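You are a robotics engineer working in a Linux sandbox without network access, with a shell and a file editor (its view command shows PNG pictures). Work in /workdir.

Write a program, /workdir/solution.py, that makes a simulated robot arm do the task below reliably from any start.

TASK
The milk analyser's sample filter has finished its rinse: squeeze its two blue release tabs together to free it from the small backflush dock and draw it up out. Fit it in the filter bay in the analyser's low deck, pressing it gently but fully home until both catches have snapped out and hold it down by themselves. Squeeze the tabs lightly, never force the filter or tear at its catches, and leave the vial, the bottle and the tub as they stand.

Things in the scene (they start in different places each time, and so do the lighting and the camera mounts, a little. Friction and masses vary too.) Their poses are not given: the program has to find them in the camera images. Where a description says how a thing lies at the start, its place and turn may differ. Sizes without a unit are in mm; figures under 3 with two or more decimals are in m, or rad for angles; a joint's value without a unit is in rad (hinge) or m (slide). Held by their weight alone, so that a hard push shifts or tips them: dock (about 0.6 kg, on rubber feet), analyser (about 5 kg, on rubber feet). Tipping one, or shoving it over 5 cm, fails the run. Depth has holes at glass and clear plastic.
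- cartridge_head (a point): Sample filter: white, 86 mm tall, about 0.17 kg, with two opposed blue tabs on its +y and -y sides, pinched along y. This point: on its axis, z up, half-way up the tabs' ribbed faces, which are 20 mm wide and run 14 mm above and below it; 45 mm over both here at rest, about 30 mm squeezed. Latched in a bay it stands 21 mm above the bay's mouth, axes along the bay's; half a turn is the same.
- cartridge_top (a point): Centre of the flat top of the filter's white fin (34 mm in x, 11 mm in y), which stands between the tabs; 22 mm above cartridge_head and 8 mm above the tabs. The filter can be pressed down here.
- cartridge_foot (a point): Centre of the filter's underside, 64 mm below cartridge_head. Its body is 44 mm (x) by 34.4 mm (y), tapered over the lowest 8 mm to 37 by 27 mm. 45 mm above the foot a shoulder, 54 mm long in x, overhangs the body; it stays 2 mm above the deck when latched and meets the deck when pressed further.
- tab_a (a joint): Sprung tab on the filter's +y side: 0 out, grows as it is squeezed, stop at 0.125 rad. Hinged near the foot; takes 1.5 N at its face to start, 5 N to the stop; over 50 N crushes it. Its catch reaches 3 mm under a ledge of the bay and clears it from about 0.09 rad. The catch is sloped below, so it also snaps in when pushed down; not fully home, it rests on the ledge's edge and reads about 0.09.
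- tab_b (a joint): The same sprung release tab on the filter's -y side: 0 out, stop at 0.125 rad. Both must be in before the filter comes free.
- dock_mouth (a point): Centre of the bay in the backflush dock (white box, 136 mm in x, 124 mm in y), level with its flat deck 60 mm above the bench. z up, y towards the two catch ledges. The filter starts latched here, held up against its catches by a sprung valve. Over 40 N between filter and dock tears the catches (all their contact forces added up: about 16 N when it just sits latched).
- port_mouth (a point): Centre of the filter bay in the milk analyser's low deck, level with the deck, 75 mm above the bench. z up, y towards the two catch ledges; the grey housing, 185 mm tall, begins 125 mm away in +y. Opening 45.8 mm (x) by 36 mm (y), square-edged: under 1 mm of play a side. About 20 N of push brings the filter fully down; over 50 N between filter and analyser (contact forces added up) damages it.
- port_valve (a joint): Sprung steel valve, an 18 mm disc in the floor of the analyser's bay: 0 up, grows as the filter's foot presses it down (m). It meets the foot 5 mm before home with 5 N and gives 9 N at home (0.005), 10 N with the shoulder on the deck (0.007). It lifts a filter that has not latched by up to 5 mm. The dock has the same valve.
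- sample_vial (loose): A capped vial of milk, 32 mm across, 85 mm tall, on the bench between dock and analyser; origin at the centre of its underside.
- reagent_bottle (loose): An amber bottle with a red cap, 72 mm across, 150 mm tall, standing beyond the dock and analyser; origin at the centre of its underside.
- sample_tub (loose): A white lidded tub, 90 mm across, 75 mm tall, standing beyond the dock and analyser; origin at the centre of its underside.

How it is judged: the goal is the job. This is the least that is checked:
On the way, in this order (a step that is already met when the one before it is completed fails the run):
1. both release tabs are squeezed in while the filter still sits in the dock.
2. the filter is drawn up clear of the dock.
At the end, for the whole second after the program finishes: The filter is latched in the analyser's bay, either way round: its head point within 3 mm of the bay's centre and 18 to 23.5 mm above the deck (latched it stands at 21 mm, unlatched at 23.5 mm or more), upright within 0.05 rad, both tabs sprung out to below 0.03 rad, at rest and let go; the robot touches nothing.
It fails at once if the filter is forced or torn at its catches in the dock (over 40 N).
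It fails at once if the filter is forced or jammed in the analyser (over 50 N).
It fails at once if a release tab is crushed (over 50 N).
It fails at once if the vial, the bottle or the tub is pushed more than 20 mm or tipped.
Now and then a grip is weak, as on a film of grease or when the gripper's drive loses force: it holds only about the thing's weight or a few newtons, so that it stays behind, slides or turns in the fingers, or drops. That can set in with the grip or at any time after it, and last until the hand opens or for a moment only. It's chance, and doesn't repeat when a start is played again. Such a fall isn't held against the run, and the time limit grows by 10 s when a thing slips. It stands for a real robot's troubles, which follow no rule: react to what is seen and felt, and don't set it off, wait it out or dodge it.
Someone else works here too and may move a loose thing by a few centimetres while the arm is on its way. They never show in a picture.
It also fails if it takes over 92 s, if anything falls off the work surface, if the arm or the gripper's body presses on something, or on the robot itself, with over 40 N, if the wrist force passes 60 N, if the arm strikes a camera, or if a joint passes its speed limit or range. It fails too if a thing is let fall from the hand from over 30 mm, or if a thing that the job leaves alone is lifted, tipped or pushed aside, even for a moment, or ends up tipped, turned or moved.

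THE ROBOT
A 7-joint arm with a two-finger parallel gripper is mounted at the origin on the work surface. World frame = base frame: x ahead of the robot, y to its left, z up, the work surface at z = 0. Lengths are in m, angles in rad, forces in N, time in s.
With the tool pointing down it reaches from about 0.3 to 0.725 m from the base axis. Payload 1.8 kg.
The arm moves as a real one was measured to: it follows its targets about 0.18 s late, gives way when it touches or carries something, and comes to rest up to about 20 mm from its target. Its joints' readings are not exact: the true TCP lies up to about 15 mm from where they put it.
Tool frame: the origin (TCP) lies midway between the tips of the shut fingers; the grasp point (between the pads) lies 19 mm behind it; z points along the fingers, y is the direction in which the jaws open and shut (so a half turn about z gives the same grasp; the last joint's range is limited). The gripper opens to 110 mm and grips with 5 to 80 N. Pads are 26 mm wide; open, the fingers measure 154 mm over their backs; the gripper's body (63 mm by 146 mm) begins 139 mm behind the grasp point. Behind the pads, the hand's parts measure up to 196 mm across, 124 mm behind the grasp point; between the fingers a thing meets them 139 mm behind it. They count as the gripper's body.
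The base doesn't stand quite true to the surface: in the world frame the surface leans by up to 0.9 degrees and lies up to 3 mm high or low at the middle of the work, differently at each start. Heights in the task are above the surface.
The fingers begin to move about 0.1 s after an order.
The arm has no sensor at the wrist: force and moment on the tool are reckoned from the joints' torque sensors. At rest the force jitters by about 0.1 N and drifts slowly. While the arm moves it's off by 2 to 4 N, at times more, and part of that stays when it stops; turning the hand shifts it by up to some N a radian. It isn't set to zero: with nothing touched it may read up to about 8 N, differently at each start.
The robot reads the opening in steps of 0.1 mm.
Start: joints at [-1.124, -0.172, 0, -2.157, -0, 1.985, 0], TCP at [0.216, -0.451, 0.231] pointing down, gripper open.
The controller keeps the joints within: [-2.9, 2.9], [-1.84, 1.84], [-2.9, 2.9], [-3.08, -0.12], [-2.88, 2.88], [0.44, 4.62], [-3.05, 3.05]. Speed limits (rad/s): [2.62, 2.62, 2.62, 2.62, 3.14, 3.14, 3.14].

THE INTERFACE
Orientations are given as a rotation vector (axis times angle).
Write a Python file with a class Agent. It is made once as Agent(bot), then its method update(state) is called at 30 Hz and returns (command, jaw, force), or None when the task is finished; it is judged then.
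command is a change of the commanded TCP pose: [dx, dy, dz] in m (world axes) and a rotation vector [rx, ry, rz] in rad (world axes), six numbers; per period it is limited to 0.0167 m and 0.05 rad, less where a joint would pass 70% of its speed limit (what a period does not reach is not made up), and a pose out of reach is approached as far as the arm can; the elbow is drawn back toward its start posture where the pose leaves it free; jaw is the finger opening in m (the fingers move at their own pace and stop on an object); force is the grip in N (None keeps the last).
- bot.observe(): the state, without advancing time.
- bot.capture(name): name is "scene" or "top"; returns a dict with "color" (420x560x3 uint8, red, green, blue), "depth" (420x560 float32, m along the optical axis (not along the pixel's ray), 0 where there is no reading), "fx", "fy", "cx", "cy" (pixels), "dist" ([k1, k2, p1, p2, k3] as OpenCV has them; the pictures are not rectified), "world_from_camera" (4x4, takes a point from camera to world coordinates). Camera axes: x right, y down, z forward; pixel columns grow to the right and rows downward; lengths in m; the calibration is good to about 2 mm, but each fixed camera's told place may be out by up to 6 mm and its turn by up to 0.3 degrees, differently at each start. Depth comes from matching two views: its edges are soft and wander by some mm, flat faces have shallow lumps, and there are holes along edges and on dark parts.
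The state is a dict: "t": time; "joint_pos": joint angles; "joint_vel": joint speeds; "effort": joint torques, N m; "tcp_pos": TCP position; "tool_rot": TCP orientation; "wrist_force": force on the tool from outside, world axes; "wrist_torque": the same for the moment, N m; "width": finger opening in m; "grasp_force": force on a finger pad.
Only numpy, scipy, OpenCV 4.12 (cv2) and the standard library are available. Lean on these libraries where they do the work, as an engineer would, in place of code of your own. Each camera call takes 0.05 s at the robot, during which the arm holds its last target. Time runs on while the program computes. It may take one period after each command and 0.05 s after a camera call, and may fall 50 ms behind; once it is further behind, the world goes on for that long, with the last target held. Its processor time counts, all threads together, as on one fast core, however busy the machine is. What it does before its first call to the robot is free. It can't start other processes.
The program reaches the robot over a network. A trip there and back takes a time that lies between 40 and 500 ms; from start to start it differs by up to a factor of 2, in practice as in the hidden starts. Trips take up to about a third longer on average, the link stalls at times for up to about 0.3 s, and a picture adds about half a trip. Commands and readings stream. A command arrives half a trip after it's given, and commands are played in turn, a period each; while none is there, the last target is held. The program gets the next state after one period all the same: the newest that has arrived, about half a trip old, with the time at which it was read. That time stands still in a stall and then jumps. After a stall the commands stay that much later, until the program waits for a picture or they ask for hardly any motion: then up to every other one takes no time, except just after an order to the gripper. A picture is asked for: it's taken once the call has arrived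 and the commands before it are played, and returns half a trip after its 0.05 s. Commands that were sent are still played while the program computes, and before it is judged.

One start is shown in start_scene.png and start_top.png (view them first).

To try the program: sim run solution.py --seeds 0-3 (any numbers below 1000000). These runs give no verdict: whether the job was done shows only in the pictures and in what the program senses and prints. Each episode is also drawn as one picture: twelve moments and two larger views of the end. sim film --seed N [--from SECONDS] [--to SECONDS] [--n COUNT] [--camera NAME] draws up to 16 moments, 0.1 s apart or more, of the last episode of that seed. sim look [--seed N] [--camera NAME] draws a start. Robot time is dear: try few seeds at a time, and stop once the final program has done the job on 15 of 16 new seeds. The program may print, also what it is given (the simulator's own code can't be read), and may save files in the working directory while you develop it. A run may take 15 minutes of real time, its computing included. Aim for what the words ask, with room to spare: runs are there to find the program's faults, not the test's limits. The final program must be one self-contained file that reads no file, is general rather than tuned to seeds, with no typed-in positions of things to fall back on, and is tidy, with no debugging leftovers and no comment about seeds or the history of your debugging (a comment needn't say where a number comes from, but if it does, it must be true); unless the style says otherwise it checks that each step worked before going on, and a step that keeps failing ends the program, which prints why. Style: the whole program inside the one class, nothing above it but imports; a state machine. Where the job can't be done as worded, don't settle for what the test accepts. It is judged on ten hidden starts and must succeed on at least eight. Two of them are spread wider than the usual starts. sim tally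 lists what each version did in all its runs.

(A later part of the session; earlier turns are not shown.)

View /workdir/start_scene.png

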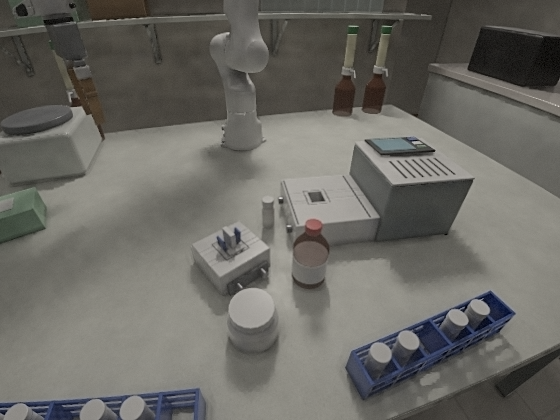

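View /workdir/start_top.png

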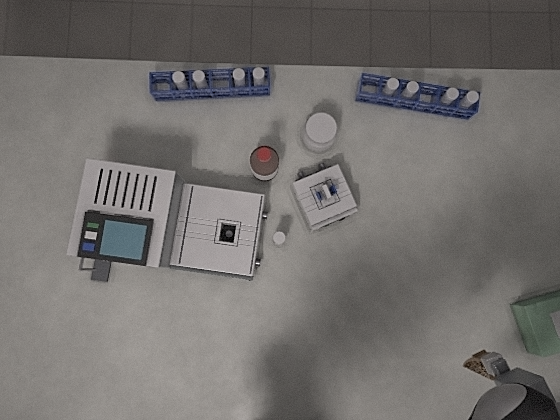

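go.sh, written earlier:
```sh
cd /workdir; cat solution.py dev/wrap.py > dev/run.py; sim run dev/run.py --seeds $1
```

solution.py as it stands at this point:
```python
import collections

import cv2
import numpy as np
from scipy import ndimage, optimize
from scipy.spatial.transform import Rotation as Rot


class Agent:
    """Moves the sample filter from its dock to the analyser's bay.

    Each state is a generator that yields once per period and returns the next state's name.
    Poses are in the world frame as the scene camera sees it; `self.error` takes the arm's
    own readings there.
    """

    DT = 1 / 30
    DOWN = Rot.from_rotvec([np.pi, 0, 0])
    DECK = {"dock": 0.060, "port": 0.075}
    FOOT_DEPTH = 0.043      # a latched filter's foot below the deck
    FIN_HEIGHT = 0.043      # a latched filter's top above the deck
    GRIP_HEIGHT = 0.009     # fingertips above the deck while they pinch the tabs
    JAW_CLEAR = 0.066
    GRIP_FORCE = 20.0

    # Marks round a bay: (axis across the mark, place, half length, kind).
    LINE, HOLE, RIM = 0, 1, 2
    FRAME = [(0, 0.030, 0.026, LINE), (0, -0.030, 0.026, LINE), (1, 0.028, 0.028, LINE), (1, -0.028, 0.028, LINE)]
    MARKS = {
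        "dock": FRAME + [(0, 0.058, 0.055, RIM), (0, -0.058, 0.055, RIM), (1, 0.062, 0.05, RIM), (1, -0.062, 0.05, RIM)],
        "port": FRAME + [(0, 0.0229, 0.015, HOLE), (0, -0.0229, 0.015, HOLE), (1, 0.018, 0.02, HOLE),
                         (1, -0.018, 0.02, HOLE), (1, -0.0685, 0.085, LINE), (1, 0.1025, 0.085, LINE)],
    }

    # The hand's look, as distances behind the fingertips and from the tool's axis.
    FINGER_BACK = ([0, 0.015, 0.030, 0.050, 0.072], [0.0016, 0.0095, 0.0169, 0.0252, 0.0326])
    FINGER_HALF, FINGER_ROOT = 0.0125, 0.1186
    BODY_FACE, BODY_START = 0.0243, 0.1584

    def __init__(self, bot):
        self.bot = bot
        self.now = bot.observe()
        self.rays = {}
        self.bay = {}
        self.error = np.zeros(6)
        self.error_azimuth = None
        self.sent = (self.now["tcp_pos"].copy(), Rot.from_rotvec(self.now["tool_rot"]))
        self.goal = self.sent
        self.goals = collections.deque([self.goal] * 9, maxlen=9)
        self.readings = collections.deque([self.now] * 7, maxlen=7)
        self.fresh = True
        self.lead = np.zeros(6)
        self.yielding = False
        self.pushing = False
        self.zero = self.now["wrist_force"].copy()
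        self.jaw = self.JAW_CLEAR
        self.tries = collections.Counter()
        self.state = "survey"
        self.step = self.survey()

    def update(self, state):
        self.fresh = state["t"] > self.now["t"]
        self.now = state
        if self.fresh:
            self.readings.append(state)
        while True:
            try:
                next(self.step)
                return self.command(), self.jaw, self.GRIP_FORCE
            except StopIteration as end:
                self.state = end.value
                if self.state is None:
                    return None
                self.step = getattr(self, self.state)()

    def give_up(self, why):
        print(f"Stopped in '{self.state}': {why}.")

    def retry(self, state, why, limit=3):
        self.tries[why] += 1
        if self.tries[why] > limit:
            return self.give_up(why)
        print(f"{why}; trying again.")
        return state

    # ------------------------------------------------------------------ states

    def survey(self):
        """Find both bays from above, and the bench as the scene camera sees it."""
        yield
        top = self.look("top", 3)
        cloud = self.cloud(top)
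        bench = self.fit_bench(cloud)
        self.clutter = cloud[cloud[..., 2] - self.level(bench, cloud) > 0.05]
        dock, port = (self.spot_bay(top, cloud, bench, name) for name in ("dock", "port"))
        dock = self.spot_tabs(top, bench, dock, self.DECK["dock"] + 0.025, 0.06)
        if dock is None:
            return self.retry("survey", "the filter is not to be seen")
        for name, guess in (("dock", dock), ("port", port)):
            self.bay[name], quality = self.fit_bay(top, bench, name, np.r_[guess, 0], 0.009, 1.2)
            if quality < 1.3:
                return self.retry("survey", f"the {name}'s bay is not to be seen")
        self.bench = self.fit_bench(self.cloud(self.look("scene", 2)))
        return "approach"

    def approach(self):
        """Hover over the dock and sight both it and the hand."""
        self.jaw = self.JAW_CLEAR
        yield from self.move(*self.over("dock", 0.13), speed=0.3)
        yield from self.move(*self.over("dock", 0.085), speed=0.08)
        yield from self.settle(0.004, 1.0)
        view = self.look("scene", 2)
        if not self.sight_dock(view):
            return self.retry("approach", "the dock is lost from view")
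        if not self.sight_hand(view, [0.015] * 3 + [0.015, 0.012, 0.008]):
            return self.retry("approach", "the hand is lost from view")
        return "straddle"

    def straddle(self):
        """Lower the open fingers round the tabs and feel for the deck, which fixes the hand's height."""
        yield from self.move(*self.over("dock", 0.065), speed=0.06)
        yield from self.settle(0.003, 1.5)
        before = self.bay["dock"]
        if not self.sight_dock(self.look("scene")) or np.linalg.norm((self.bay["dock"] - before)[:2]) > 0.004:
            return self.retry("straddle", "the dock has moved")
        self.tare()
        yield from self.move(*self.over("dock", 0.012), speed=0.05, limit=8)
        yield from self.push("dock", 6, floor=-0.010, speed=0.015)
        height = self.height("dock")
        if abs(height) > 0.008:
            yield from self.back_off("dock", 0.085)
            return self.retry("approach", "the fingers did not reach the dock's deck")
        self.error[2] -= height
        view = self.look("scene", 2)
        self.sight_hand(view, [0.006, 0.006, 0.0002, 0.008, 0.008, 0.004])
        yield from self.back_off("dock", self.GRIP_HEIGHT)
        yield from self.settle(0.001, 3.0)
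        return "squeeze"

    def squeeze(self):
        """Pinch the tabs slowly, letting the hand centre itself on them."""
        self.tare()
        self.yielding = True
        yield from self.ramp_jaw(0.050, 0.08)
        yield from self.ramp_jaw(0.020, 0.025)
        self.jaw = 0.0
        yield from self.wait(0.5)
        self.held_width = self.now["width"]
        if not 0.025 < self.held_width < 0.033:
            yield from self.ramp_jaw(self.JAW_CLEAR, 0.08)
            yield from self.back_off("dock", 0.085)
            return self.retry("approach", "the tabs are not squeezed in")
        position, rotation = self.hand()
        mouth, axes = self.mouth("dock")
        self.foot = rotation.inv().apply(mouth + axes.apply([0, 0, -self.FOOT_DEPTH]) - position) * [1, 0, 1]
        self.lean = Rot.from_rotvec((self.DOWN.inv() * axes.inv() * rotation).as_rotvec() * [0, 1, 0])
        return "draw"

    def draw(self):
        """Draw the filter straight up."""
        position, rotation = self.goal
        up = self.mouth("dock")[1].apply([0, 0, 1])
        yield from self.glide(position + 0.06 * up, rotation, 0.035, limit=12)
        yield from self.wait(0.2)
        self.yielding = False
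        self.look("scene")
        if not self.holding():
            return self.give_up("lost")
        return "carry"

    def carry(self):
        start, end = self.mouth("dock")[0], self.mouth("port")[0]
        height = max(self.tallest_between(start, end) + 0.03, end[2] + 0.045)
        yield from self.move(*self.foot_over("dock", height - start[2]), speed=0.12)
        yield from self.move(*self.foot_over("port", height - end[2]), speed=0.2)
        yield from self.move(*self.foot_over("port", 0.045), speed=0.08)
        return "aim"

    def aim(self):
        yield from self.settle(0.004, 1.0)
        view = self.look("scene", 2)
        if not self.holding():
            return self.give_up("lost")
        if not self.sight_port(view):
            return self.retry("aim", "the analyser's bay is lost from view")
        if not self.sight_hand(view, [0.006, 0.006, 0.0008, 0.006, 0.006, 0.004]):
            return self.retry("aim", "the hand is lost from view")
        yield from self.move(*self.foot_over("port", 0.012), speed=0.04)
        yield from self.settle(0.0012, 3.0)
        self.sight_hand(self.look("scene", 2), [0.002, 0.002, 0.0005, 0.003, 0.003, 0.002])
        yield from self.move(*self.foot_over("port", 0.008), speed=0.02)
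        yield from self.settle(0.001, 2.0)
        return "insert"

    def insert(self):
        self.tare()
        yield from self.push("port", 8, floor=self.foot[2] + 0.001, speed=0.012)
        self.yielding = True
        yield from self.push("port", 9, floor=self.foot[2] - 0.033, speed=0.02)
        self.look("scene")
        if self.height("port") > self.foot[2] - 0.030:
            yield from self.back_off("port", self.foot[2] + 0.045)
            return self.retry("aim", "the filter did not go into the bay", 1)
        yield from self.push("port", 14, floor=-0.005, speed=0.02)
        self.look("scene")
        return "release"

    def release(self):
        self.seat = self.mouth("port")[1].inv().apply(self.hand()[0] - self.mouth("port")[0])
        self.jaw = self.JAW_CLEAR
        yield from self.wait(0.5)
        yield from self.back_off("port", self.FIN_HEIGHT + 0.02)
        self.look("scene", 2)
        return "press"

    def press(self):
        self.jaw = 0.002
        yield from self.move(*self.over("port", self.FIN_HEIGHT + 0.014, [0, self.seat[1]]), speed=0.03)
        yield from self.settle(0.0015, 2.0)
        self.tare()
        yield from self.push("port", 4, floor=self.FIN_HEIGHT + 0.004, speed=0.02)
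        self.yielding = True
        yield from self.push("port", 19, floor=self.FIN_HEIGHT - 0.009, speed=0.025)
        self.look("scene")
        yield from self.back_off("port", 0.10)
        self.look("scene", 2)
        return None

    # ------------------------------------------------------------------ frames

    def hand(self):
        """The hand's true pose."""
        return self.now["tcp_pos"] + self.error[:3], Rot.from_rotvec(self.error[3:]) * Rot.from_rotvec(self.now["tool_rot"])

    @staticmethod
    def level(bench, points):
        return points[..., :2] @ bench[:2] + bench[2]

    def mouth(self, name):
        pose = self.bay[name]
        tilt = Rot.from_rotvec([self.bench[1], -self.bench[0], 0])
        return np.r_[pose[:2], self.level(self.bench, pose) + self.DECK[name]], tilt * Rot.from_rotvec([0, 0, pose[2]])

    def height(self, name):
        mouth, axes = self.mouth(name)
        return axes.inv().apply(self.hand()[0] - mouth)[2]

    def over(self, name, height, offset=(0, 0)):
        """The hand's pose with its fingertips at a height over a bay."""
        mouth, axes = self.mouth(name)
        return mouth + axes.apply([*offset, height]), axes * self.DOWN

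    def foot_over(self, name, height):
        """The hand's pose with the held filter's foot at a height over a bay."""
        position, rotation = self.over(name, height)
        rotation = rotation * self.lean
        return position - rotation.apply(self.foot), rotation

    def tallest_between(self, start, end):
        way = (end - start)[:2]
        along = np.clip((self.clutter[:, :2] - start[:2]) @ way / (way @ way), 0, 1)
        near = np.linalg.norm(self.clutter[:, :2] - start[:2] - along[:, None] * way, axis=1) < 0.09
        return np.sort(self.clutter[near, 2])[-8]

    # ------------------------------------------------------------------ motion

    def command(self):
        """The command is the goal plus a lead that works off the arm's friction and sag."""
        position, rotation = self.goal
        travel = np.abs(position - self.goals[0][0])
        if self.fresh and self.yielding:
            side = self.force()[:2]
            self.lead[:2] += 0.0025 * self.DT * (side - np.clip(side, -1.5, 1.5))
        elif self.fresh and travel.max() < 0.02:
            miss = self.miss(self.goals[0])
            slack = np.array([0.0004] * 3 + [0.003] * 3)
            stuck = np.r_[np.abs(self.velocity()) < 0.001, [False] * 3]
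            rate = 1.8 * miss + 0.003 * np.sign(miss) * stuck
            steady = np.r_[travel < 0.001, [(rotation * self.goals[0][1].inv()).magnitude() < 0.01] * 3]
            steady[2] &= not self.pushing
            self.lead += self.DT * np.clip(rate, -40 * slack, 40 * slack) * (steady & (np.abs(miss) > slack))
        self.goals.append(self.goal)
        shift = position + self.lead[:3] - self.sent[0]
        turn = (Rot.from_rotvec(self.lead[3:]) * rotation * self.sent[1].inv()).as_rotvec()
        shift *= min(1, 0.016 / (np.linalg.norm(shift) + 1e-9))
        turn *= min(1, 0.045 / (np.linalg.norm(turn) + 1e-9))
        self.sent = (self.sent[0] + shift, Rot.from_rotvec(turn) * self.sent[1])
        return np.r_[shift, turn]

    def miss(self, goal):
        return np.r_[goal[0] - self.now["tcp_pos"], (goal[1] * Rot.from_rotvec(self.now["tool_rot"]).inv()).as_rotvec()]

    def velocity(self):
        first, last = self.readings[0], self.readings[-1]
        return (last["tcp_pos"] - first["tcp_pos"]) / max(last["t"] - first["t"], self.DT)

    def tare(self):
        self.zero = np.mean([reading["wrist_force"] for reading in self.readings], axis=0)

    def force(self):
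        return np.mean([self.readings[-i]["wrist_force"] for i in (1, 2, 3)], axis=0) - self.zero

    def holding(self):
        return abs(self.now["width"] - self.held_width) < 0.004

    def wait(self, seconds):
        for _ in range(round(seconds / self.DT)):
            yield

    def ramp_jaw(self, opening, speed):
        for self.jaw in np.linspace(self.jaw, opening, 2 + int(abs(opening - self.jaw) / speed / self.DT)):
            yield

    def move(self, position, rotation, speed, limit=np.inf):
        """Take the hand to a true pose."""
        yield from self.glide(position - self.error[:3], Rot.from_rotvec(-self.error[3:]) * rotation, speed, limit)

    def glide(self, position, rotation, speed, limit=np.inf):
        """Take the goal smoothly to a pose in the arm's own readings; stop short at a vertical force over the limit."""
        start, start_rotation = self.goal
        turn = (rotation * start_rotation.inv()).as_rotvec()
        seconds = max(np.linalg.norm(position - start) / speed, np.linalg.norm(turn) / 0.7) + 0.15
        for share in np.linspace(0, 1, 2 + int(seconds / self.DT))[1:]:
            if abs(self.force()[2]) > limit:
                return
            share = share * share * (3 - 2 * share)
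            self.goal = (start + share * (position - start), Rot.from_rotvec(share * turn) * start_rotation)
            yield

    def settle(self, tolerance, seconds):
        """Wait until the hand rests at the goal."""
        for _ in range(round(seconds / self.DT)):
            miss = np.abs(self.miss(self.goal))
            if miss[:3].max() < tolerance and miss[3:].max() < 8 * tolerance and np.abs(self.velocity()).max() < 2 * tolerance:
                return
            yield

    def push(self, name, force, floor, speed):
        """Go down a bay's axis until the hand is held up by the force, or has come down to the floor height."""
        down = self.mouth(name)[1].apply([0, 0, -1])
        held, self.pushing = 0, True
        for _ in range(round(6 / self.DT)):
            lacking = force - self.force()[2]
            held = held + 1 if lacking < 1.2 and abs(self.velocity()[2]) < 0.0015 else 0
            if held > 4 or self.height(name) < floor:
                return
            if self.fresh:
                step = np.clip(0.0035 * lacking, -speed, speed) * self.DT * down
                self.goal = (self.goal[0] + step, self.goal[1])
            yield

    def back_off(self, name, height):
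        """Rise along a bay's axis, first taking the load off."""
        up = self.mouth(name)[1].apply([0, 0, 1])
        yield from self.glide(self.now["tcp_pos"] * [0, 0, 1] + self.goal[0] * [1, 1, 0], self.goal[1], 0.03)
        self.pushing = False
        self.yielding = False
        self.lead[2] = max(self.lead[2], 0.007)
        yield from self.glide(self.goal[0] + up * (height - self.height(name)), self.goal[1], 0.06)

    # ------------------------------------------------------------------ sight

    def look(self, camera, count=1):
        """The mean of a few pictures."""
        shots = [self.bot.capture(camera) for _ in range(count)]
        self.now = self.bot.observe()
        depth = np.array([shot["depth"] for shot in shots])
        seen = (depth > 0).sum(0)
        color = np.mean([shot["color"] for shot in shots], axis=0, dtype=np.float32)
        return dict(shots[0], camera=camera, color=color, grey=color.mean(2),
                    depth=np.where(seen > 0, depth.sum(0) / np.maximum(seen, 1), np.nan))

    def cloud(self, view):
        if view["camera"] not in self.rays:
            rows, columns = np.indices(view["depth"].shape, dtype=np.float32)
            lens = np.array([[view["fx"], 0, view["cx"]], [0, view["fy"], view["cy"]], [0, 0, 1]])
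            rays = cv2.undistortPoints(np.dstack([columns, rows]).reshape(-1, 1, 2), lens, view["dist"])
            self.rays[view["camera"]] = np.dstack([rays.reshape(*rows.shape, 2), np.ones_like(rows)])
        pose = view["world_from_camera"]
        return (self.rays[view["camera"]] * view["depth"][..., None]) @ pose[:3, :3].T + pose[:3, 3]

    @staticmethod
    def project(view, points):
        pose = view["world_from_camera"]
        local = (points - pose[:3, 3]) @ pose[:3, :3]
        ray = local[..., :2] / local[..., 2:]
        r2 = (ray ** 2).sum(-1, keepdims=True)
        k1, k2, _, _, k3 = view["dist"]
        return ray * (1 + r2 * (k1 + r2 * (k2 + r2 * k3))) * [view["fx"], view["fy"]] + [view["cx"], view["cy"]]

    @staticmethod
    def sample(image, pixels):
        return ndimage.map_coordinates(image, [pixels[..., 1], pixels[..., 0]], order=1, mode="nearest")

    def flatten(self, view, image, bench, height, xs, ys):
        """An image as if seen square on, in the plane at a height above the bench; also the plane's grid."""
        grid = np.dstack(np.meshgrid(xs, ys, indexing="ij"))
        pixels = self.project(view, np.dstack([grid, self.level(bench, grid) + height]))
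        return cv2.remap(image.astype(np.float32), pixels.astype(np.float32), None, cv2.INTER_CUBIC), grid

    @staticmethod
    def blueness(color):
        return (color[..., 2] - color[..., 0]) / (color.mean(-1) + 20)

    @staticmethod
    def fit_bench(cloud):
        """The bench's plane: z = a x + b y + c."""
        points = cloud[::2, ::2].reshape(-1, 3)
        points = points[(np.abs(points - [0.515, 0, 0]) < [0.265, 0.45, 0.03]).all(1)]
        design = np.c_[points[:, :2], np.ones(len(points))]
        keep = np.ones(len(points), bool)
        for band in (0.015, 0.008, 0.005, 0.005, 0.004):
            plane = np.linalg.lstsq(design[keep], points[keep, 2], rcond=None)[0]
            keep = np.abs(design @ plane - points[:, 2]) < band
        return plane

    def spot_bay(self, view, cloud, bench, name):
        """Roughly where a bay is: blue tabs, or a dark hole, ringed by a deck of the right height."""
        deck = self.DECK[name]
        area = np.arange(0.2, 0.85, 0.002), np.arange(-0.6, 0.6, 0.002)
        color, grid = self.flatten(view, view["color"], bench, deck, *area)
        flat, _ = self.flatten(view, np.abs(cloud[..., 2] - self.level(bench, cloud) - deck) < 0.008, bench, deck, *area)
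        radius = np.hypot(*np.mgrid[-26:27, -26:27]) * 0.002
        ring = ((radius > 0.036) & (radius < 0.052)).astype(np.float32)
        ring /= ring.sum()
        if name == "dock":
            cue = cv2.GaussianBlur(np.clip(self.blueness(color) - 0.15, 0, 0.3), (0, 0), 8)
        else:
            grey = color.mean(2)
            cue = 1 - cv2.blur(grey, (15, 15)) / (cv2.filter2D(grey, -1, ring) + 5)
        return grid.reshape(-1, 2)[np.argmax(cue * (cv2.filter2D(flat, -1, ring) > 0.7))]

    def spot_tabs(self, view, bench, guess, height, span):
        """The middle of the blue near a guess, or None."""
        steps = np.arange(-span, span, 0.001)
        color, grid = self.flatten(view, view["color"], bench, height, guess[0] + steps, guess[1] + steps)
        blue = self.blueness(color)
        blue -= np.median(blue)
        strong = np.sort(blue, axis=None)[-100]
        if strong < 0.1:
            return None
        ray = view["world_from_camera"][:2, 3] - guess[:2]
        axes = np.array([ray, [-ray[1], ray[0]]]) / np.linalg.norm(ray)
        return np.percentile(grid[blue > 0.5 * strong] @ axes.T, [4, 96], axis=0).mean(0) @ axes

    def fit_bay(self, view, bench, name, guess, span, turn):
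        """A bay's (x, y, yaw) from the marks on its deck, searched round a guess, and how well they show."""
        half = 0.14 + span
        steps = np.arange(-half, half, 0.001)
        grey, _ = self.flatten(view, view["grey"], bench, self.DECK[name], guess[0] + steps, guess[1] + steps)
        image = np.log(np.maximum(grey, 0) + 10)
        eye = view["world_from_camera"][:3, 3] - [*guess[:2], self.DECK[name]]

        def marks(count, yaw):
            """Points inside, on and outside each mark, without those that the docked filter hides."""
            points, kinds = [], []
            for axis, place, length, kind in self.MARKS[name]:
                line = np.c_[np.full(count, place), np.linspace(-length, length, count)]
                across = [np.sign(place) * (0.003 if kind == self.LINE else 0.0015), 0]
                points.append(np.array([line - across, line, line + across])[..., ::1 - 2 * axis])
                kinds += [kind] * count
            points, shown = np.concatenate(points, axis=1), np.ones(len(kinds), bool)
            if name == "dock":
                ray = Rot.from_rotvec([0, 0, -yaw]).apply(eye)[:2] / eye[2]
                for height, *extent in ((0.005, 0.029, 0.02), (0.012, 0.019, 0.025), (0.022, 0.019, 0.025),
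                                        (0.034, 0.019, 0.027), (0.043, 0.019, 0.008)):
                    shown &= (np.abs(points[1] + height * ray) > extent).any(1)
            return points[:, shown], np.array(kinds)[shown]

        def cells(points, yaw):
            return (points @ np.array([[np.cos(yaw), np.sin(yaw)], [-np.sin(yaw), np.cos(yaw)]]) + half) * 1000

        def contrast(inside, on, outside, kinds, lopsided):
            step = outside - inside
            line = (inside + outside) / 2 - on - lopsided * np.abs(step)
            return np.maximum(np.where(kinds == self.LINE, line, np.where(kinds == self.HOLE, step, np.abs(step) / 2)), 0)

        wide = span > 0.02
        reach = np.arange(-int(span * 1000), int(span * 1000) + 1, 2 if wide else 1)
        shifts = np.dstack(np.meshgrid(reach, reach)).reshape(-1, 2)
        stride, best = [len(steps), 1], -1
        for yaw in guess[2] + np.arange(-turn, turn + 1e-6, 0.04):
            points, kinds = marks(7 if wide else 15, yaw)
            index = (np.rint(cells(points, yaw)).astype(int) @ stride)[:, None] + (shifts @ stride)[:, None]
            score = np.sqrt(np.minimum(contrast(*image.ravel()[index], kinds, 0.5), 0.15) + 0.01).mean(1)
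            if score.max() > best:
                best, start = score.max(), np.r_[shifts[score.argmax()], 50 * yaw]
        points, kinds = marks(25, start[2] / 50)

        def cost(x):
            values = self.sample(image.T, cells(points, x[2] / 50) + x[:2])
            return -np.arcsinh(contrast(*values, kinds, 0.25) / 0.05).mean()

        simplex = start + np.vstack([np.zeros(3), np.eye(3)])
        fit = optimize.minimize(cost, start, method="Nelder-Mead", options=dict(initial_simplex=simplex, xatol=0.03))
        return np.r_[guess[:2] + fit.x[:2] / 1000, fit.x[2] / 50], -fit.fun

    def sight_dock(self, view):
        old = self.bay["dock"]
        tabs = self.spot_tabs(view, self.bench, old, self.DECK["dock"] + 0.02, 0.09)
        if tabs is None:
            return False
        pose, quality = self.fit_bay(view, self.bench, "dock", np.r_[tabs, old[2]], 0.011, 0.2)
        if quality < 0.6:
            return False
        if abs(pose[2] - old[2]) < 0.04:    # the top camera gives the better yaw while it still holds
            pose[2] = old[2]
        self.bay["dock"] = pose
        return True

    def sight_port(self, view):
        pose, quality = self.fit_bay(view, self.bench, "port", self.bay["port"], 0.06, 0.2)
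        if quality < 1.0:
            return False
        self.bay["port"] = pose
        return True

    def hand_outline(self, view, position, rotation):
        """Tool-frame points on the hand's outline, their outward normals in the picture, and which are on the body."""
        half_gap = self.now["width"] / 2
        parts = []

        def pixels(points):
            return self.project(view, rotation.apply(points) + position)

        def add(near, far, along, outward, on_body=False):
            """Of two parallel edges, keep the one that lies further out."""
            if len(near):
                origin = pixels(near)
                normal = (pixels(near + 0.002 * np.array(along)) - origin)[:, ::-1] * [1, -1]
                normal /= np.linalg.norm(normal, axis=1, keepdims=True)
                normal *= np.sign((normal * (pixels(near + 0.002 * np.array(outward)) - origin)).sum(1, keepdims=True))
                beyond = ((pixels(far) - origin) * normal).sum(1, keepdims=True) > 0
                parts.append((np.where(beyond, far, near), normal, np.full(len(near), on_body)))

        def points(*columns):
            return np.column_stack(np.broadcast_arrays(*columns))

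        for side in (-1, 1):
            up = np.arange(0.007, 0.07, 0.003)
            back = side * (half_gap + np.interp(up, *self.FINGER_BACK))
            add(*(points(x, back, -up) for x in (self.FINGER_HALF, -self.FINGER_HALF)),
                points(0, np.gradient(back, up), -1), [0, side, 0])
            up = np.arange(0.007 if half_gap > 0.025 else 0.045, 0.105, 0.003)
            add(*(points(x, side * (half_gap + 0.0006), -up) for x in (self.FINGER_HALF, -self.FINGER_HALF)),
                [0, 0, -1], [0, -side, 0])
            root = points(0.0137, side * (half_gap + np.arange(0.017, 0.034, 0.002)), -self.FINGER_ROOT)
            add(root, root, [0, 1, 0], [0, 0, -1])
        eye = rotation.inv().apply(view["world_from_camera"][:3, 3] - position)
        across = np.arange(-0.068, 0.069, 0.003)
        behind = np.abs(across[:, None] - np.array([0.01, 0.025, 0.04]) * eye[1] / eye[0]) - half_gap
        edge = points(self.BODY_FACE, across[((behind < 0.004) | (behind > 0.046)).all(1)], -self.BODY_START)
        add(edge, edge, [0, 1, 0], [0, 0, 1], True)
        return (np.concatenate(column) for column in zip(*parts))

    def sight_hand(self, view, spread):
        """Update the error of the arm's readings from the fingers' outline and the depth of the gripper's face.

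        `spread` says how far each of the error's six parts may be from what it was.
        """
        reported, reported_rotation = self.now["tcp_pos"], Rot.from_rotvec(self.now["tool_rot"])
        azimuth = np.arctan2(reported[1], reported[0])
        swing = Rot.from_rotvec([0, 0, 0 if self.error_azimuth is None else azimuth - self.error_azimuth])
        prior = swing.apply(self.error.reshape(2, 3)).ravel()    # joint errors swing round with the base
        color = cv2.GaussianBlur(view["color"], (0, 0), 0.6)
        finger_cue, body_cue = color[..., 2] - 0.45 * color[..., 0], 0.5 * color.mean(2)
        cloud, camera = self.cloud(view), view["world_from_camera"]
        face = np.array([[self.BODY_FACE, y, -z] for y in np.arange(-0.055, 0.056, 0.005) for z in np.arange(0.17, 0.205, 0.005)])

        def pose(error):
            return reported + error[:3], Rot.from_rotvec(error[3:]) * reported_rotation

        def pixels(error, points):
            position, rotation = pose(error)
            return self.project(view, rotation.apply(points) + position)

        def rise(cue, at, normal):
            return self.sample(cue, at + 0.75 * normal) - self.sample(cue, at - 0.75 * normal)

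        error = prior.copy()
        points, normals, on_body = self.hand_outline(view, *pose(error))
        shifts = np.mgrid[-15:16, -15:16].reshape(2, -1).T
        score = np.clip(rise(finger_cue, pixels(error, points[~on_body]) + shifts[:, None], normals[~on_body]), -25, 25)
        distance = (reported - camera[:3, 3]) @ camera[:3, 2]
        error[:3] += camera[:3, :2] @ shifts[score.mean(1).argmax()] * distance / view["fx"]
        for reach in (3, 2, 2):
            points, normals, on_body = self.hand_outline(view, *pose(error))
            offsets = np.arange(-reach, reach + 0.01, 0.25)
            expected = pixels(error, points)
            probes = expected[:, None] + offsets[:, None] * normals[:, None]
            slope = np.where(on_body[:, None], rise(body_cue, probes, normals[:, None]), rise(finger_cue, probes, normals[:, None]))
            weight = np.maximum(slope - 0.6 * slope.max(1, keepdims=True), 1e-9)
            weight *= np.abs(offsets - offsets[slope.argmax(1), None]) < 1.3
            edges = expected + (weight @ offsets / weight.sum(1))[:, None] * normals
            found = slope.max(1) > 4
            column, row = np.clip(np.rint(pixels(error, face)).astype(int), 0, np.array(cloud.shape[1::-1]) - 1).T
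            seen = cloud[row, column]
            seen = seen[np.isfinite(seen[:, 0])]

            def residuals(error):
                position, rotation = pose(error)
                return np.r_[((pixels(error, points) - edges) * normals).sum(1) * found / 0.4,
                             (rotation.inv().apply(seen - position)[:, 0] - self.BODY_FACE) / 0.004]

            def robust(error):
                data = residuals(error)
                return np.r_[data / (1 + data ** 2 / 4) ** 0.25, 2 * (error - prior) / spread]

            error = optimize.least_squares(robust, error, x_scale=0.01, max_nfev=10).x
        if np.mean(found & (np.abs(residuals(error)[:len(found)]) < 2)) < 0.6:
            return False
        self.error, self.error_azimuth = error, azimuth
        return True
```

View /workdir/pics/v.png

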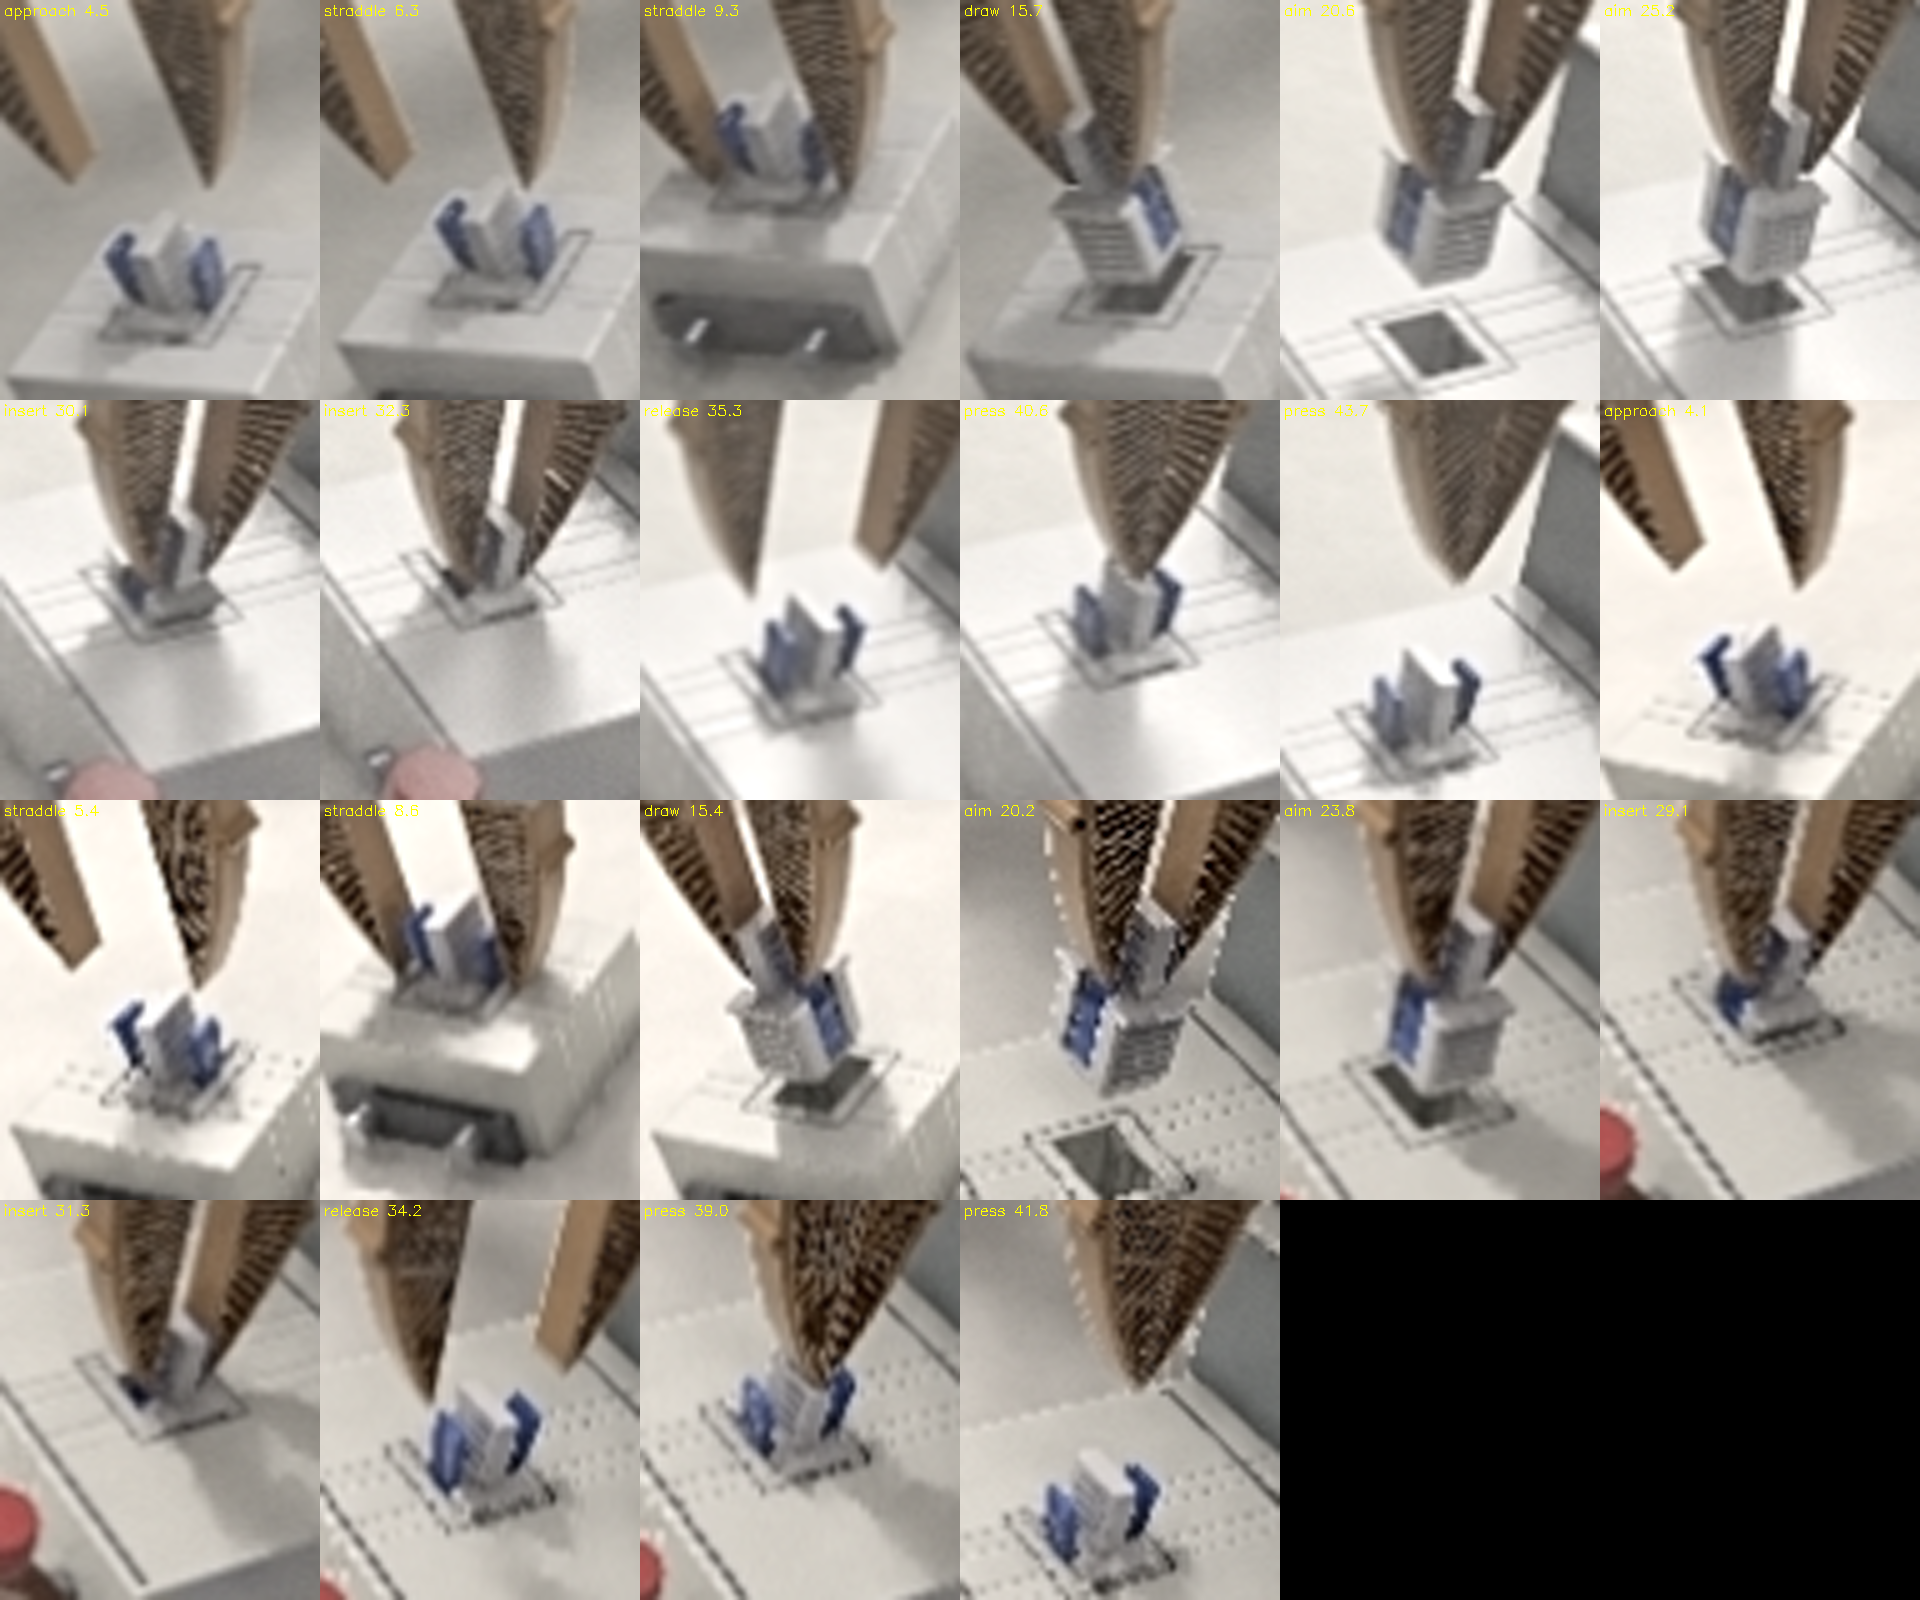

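```bash
cd /workdir; python3 - <<'E'
s=open('solution.py').read()
def rep(a,b):
    global s
    assert a in s,a
    s=s.replace(a,b)
rep('''        height = self.height("dock")
''','''        height = self.height("dock") - self.TIP
        print('   touch',height*1e3,self.force())
''')
rep("    JAW_CLEAR = 0.066\n","    TIP = 0.002\n    JAW_CLEAR = 0.066\n")
rep('''        self.tare()
        self.yielding = True
        yield from self.ramp_jaw(0.050''','''        self.tare()
        self.yielding = True
        hang = self.height("dock") + self.FOOT_DEPTH
        yield from self.ramp_jaw(0.050''')
rep('''        self.foot = rotation.inv().apply(mouth + axes.apply([0, 0, -self.FOOT_DEPTH]) - position) * [1, 0, 1]''','''        foot = mouth + axes.apply([0, 0, self.height("dock") - hang])    # the valve has lifted filter and hand together
        self.foot = rotation.inv().apply(foot - position) * [1, 0, 1]''')
rep('''        self.jaw = self.JAW_CLEAR
        yield from self.wait(0.5)
        yield from self.back_off''','''        self.jaw = self.JAW_CLEAR
        yield from self.wait(0.07)
        yield from self.unload(0.2)
        yield from self.wait(0.4)
        yield from self.back_off''')
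rep('''        yield from self.glide(self.now["tcp_pos"] * [0, 0, 1] + self.goal[0] * [1, 1, 0], self.goal[1], 0.03)
''','''        yield from self.unload(0.04)
''')
rep('''    def back_off(''','''    def unload(self, speed):
        """Bring the goal back to where the hand is held, and the sideways lead back to what it was before the push."""
        lead = self.lead[:2].copy()
        count = 2 + int(abs(self.now["tcp_pos"][2] - self.goal[0][2]) / speed / self.DT)
        start, end = self.goal[0], np.r_[self.goal[0][:2], self.now["tcp_pos"][2]]
        for share in np.linspace(0, 1, count)[1:]:
            self.goal = (start + share * (end - start), self.goal[1])
            self.lead[:2] = lead + share * (self.free_lead - lead)
            yield

    def back_off(''')
rep('''        self.zero = np.mean([reading["wrist_force"] for reading in self.readings], axis=0)
''','''        self.zero = np.mean([reading["wrist_force"] for reading in self.readings], axis=0)
        self.free_lead = self.lead[:2].copy()
''')
open('solution.py','w').write(s)
E
bash dev/go.sh 12-19 | grep -v "drawn\|bay top\|survey\|approach \["
```

```text
seed 12: ran (39.36 s, 0.56 s of it while the program computed)
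  peaks (forces smoothed over 0.04 s; joint_speed as a share of its limit): {'wrist_N': 21.4, 'joint_speed': 0.19}
  printed:
    id 1232077
       bay scene dock [ 533.7 -109.6 -308. ] 0.86 [ 2.2 -0.2 14.2]
       hand True [-5.1  7.4 -8.7 17.4 18.7 -8.1]
    4.3 straddle [-11.5   7.2  74.7   9.5  26.4 -10.4] w 66.0 [-1.6  0.5  0.2] []
       bay scene dock [ 533.5 -109.2 -325.8] 0.88 [ 2.3 -0.  -3.5]
       touch -1.557652310844152 [-1.6  2.   5.6]
       hand True [ -5.8   5.6  -7.2  15.7  25.  -10.2]
    11.8 squeeze [-0.3 -3.1  9.5 -9.9  4.6 -2.5] w 66.0 [0.  0.2 0.5] []
    13.9 draw [-0.3 -0.1 14.8 -5.1  2.4 -5.7] w 26.9 [-1.4  1.4  1.5] [ 0.5 -0.  52.5]
    15.9 carry [ -2.5  -0.5  64.4 -10.5  10.3  -5.9] w 26.9 [-2.   0.4 -5.2] [ 0.5 -0.  52.5]
    18.7 aim [ -0.8   3.7 108.2   4.8   5.3  15.6] w 26.9 [ 2.6  0.3 -3.4] [ 0.5 -0.  52.5]
       bay scene port [ 480.   172.9 -188.5] 1.75 [ 4.3 -4.   0.6]
       hand True [ -6.4   0.1  -7.9  -0.6  29.6 -10.4]
       hand True [ -6.1  -0.2  -8.7   0.   28.5 -10.3]
    22.9 insert [ 0.1 -0.3 60.4 -0.6  3.3 -0.7] w 26.9 [-0.3  0.1  0.3] [ 0.5 -0.  52.5]
    27.7 release [ 0.8  2.6  6.7 -0.3 -6.3 -3.9] w 26.9 [-2.7  1.  14.2] [ 0.5 -0.  52.5]
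    29.8 press [  3.5  -0.7  62.3  -5.4 -10.2 -10.5] w 66.0 [0.4 1.  2.1] [ 0.5 -0.  52.5]
    37.4 None [ 1.6  2.1 97.7  2.1 -6.9 -1.4] w 2.0 [-0.8  0.8 -0. ] [ 0.5 -0.  52.5]
seed 13: ran (41.24 s, 0.61 s of it while the program computed)
  peaks (forces smoothed over 0.04 s; joint_speed as a share of its limit): {'wrist_N': 21.33, 'joint_speed': 0.19}; upsets: ['analyser was moved 32 mm at 2.8 s']
  printed:
    id 1247095
       bay scene dock [ 574.2 -134.7 -223. ] 1.11 [ 2.9  1.9 15.2]
       hand True [-10.1   7.4  -5.9  16.    9.1  -2.1]
    4.0 straddle [-4.   9.5 76.  18.9 18.8  2.9] w 66.0 [2.4 0.1 1. ] []
       bay scene dock [ 574.4 -134.8 -223.5] 1.11 [ 2.7  1.4 14.8]
       touch -0.3905979068452102 [-0.5 -0.6  5.4]
       hand True [-10.7   6.4  -5.6  16.2  11.4  -4.7]
    11.4 squeeze [-0.8 -1.7  9.8 -1.   1.5 -2.5] w 66.0 [-0.1  0.1 -0.1] []
    13.4 draw [-0.4 -0.5 15.1  0.4  0.3 -2.5] w 26.9 [-1.2 -1.5  5.1] [ 0.4 -0.  52.8]
    15.5 carry [-0.6 -3.  65.9 -3.1  5.6 -3.4] w 26.9 [-0.4 -1.2 -0.3] [ 0.4 -0.  52.8]
    17.6 aim [ -5.1   4.7 105.9  16.6  -0.2  34.6] w 26.9 [-0.6 -1.3 -0.7] [ 0.4 -0.  52.8]
       bay scene port [ 614.3   17.1 -202.5] 2.16 [ 20.  -19.2  -2.1]
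       hand True [-11.    5.1  -6.2  10.3  17.4  -6.7]
       hand True [-10.8   4.7  -6.4   9.8  16.9  -7.4]
    24.3 insert [ 0.3  0.9 60.5 -2.5  0.9  1.2] w 26.9 [ 0.1 -0.   0.1] [ 0.4 -0.  52.8]
    30.0 release [ 1.8  1.5  6.8  2.4 -5.8 -0.6] w 26.9 [-0.3 -0.3 13.6] [ 0.4 -0.  52.8]
    32.0 press [ 2.2 -0.4 62.1  1.  -7.9 -2.4] w 66.0 [2.6 0.7 4.5] [ 0.4 -0.  52.8]
    39.3 None [ 0.2  1.4 98.  -0.5 -4.   0.4] w 2.0 [ 1.3 -0.3 -0.6] [ 0.4 -0.  52.8]
seed 14: ran (24.22 s, 0.89 s of it while the program computed)
  peaks (forces smoothed over 0.04 s; joint_speed as a share of its limit): {'wrist_N': 5.18, 'joint_speed': 0.24}
  printed:
    id 1235641
       bay scene dock [ 659.9 -189.8  362.4] 1.17 [ 2.6 -0.7  1.9]
       hand True [-5.8  8.7 -8.1 22.2  8.7  4.9]
    5.0 straddle [ 1.5  9.2 76.9 18.   1.4  8. ] w 66.0 [ 0.9  1.2 -1.1] []
       bay scene dock [ 659.7 -189.8  358.8] 1.17 [ 1.7 -0.8 -1.7]
       touch -2.1254195137338585 [-1.8 -0.5  5.3]
       hand True [-7.3  8.3 -5.9 19.8  8.6  3.2]
    12.5 squeeze [-2.3  0.8  9.8 -4.   0.7  1.1] w 66.0 [0.2 0.1 0.2] []
    14.5 draw [-2.5 -0.2 15.3 -6.4 -0.5  1. ] w 26.8 [1.4 0.1 1.4] [ 2.5 -0.  52.8]
    16.6 carry [-4.   1.4 65.3 -2.6  5.7  0.3] w 26.8 [-0.5 -0.9 -1.7] [ 2.5 -0.  52.8]
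    20.3 aim [ -9.    7.5 107.8  26.5  -0.   30.6] w 26.8 [-0.9  0.5 -0.7] [ 2.5 -0.  52.8]
       bay scene port [588.9 295.6 137.2] 1.52 [ 1.5 -3.9 -4.6]
       hand False [-7.3  8.3 -5.9 19.8  8.6  3.2]
    the hand is lost from view; trying again.
       bay scene port [588.9 295.7 136.4] 1.51 [-0.   0.1 -0.8]
       hand False [-7.3  8.3 -5.9 19.8  8.6  3.2]
    the hand is lost from view; trying again.
       bay scene port [588.9 295.7 135.9] 1.52 [ 0.   0.  -0.4]
       hand False [-7.3  8.3 -5.9 19.8  8.6  3.2]
    the hand is lost from view; trying again.
       bay scene port [588.9 295.7 136.9] 1.52 [0.  0.  0.9]
       hand False [-7.3  8.3 -5.9 19.8  8.6  3.2]
    Stopped in 'aim': the hand is lost from view.
    21.0 None [-3.7  4.1 98.5  0.3  0.9  4.5] w 26.8 [-0.5  0.7 -0.6] [ 2.5 -0.  52.8]
seed 15: ran (43.68 s, 0.71 s of it while the program computed)
  peaks (forces smoothed over 0.04 s; joint_speed as a share of its limit): {'wrist_N': 22.76, 'joint_speed': 0.19}
  printed:
    id 1241574
       bay scene dock [ 483.9 -153.5 -461.6] 1.07 [ 0.9  2.1 -8.7]
       hand True [ -9.1   7.   -8.   30.   12.7 -10.1]
    4.0 straddle [-10.8   6.8  75.6  24.9  29.6  -8.2] w 66.0 [-2.3  0.9  2.1] []
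       bay scene dock [ 484.2 -153.7 -455.8] 1.04 [ 1.6  1.8 -2.9]
       touch -0.011156440054485052 [-1.   0.9  7. ]
       hand True [-12.7   5.3  -8.   23.1  23.7 -13.2]
    12.8 squeeze [ -2.7  -3.1  10.5 -15.9   5.3  -1.1] w 66.0 [ 0.2 -0.3 -0.6] []
    14.8 draw [ -1.   -1.1  14.2 -15.1   5.    0.1] w 26.9 [-2.3  2.2  2.6] [ 1.2 -0.  53.4]
    16.9 carry [ -5.7  -0.5  64.1 -20.1  11.7   1.8] w 26.9 [ 0.6  1.6 -2.1] [ 1.2 -0.  53.4]
    19.6 aim [-6.8  2.  99.6 19.8 -3.9 -8.4] w 26.9 [-1.9  2.3 -2.8] [ 1.2 -0.  53.4]
       bay scene port [515.3 161.4  78.5] 1.65 [-0.5 -3.1 -6.9]
       hand True [-12.1   1.2  -7.2   7.1  32.5 -11.7]
       hand True [-12.3   0.8  -7.2   6.9  33.  -11.2]
    27.1 insert [-1.7  1.1 59.2 -0.3  3.1 -2.9] w 26.9 [-0.6 -0.2  0.2] [ 1.2 -0.  53.4]
    31.9 release [ 0.5  0.9  8.2  3.7 -8.5 -3.3] w 26.8 [-5.5 -1.1 16.2] [ 1.2 -0.  53.4]
    33.9 press [ 3.1  0.3 62.5  1.  -3.7 -6.2] w 66.0 [-1.8 -0.5  1. ] [ 1.2 -0.  53.4]
    41.8 None [ 0.5  2.5 98.   0.5 -5.1  1.8] w 2.0 [ 0.8 -0.1 -2.1] [ 1.2 -0.  53.4]
seed 16: ran (41.57 s, 0.72 s of it while the program computed)
  peaks (forces smoothed over 0.04 s; joint_speed as a share of its limit): {'wrist_N': 19.06, 'joint_speed': 0.22}; upsets: ['analyser was moved 20 mm at 17.6 s']
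  printed:
    id 1244539
       bay scene dock [ 430.5 -184.7 -144.3] 0.82 [3.4 0.9 8.7]
       hand True [ -3.5  11.2 -10.2  21.4   4.1  -5.4]
    4.1 straddle [ -9.7   4.3  74.4  31.7   7.4 -11.1] w 66.0 [0.5 0.6 0.2] []
       bay scene dock [ 430.6 -184.7 -147.4] 0.86 [3.3 1.2 5.6]
       touch -0.6131933376871185 [-3.9  1.9  5. ]
       hand True [-5.2 10.6 -9.7 24.3 10.  -6.4]
    11.6 squeeze [-2.1 -1.2  9.3 -0.1  6.6 -3.8] w 66.0 [-0.1 -0.1  0.1] []
    13.7 draw [-2.  -0.6 14.8 -0.9  4.2 -2.8] w 26.9 [ 1.5 -0.9  2.3] [ 2.2 -0.  52.3]
    15.7 carry [-4.3 -2.2 66.  -4.  12.7 -6.4] w 26.9 [-1.3 -0.8  1.1] [ 2.2 -0.  52.3]
    18.5 aim [ -8.9   4.9 107.7  16.1   2.3  10.3] w 26.9 [-1.2  0.6 -0.3] [ 2.2 -0.  52.3]
       bay scene port [ 650.4   46.3 -158.9] 2.06 [24.4  4.4  0.4]
       hand True [ -5.    6.8 -10.5  15.5  18.1  -6.4]
       hand True [ -5.4   6.6 -10.8  14.2  18.1  -6.6]
    24.3 insert [-1.9  0.2 60.8 -3.   5.  -7.8] w 26.9 [-0.   0.1  0.1] [ 2.2 -0.  52.3]
    29.2 release [ 1.3  1.1  6.7  0.3 -9.5  1.1] w 26.9 [-3.3  1.2 14.1] [ 2.2 -0.  52.3]
    31.2 press [-0.1 -1.1 62.6 -0.9 -0.8  0.3] w 66.0 [-1.8 -0.1  0.4] [ 2.2 -0.  52.3]
    39.4 None [ 2.7  3.4 98.6 -0.6 -1.4  2.5] w 2.0 [-0.1  0.8 -0.5] [ 2.2 -0.  52.3]
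seed 17: ran (43.19 s, 0.57 s of it while the program computed)
  peaks (forces smoothed over 0.04 s; joint_speed as a share of its limit): {'wrist_N': 19.55, 'joint_speed': 0.19}
  printed:
    id 1230114
       bay scene dock [ 529.4 -161.7 -110.8] 0.82 [ 1.6  1.2 20.1]
       hand True [-0.9  5.9 -5.2 13.9  4.1  6.4]
    3.8 straddle [-10.9  10.4  77.8  17.5  10.6   1.9] w 66.0 [ 1.  -0.3  1.8] []
       bay scene dock [ 529.5 -161.8 -115.4] 0.80 [ 1.5  0.8 15.5]
       touch -0.3165901069066071 [ 1.1 -1.   6.2]
       hand True [-2.1  4.3 -4.8 10.2  7.4  6.7]
    12.6 squeeze [-0.5 -1.8 10.1 -6.4  4.5 -7.3] w 66.0 [-0.   0.2 -0.2] []
    14.6 draw [-0.9 -1.3 13.6 -6.5  2.3 -8.2] w 26.9 [-2.   0.5  1.1] [ 1.  -0.  53.1]
    16.7 carry [ -8.3  -1.3  62.   -8.2   9.7 -10.7] w 26.9 [ 0.9  0.6 -1.9] [ 1.  -0.  53.1]
    19.6 aim [-1.9 -1.2 97.5 -2.5 20.6 33.1] w 26.9 [-0.6  0.3 -3. ] [ 1.  -0.  53.1]
       bay scene port [ 400.9  174.3 -197.8] 1.76 [ 8.9 -8.2  1.9]
       hand True [-3.7 -1.2 -5.6  6.4 14.3  6.5]
       hand True [-4.5 -0.9 -5.5  6.1 15.   5.9]
    27.2 insert [-2.3 -1.8 60.6 -4.9  6.9 -0.8] w 26.9 [-0.   0.3 -0.2] [ 1.  -0.  53.1]
    32.2 release [ 0.3  2.1  5.5  3.2 -8.8 -3.6] w 27.1 [-6.1 -3.4 15.5] [ 1.  -0.  53.1]
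    34.3 press [ 1.3  0.8 62.5 -0.8 -4.2 -9. ] w 66.0 [-1.9 -0.   2.4] [ 1.  -0.  53.1]
    41.4 None [ 2.7  3.4 98.2  1.9 -5.7  1.8] w 2.0 [ 1.  -0.9 -0.1] [ 1.  -0.  53.1]
seed 18: ran (40.83 s, 0.6 s of it while the program computed)
  peaks (forces smoothed over 0.04 s; joint_speed as a share of its limit): {'wrist_N': 22.42, 'joint_speed': 0.2}; upsets: ['analyser was moved 35 mm at 16.6 s']
  printed:
    id 1242434
       bay scene dock [ 484.1 -112.9 -420.4] 1.02 [ 1.3  0.5 -5.1]
       hand True [-3.6  9.3 -7.7 26.8 15.6 -7.3]
    4.1 straddle [-7.8  6.  76.4 17.2 26.6 -5.8] w 66.0 [-0.2 -1.7 -0.2] []
       bay scene dock [ 483.9 -112.9 -421.1] 1.01 [ 1.1  0.7 -5.9]
       touch -0.5781293160446435 [-1.9  2.3  6.2]
       hand True [ -4.8   7.7  -7.2  21.2  20.3 -10.4]
    10.8 squeeze [ -1.1  -2.9   9.5 -12.6   1.   -3.2] w 66.0 [ 0.2  0.3 -0.2] []
    12.8 draw [ -0.1  -0.8  15.1 -11.7  -2.3  -0.7] w 27.1 [-0.4  0.3 -0.2] [ 0.  -0.  52.4]
    14.9 carry [ -0.6  -5.6  66.5 -16.8   5.5 -12. ] w 27.1 [-1.6 -2.9 -1.9] [ 0.  -0.  52.4]
    17.1 aim [ -5.8   3.4 101.8  11.7 -11.9 -43.7] w 27.1 [ 1.4 -1.7  0.5] [ 0.  -0.  52.4]
       bay scene port [598.5 121.1 288.7] 1.91 [33.6 15.2 -4.4]
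       hand True [ -4.9   3.6  -7.9  11.4  21.1 -12.6]
       hand True [ -4.5   2.5  -8.2  11.1  22.4 -13. ]
    23.6 insert [ 0.6 -1.5 58.1 -7.1 -2.6  0.1] w 27.1 [-0.2  0.  -0.1] [ 0.  -0.  52.4]
    28.9 release [ -0.5   0.5   6.5  -2.6 -22.1  -3.2] w 26.9 [-2.5 -0.5 13.1] [ 0.  -0.  52.4]
    30.9 press [ 1.4 -1.3 62.4 -3.3 -9.1 -8.2] w 66.0 [ 0.2 -1.9  3.6] [ 0.  -0.  52.4]
    39.0 None [ 1.4  0.2 98.  -1.5 -5.1  1. ] w 2.0 [ 0.3  0.  -1.3] [ 0.  -0.  52.4]
seed 19: ran (43.78 s, 0.74 s of it while the program computed)
  peaks (forces smoothed over 0.04 s; joint_speed as a share of its limit): {'wrist_N': 18.38, 'joint_speed': 0.17}
  printed:
    id 1237023
       bay scene dock [ 518.3 -272.  -431.2] 1.03 [ 2.3 -0.2  3.1]
       hand True [-6.3 10.6 -4.2 24.9  8.1 -7.2]
    4.3 straddle [-0.2 10.7 77.8 15.7 19.  -3.5] w 66.0 [-0.5  2.8 -0.4] []
       bay scene dock [ 518.  -271.7 -434.9] 1.05 [ 1.4 -0.2 -0.6]
       touch -0.19691539604321165 [-2.6  1.9  5.1]
       hand True [-8.3 10.1 -3.9 25.5 12.5 -8.6]
    12.4 squeeze [-2.6 -0.6  9.9 -0.3  2.9 -0.7] w 66.0 [ 0.1  0.4 -0.2] []
    14.4 draw [-1.   0.5 14.8 -0.8  1.8  1.8] w 26.9 [-3.   2.   4.1] [ 1.1  0.  52.9]
    16.5 carry [-6.2 -3.2 64.2 -4.4  8.2 -0.3] w 26.9 [-2.   1.4 -2.9] [ 1.1  0.  52.9]
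    20.2 aim [-11.3   4.6  97.3  31.1   0.5  32.3] w 26.9 [-1.4  1.6 -2.9] [ 1.1  0.  52.9]
       bay scene port [641.6 219.7  -0.5] 1.94 [-9.  -5.3 -0.5]
       hand True [-11.4   3.7  -4.7   7.1  30.   -7.5]
       hand True [-12.3   3.2  -5.1   6.5  30.5  -7.3]
    27.6 insert [-0.7 -0.3 60.6 -1.5  0.7  0.3] w 26.9 [ 0.1  0.4 -0.2] [ 1.1  0.  52.9]
    32.2 release [-0.1  0.6  8.3  2.8 -6.2  2.8] w 26.9 [-2.  -0.6 13.8] [ 1.1  0.  52.9]
    34.1 press [ 3.5  0.6 62.1 -0.3 -3.9 -0.3] w 66.0 [-0.  -0.   1.4] [ 1.1  0.  52.9]
    41.9 None [ 5.9  2.6 97.7 -0.5 -2.9 -1.1] w 2.0 [-0.2  0.2 -1.1] [ 1.1  0.  52.9]
8 run
```

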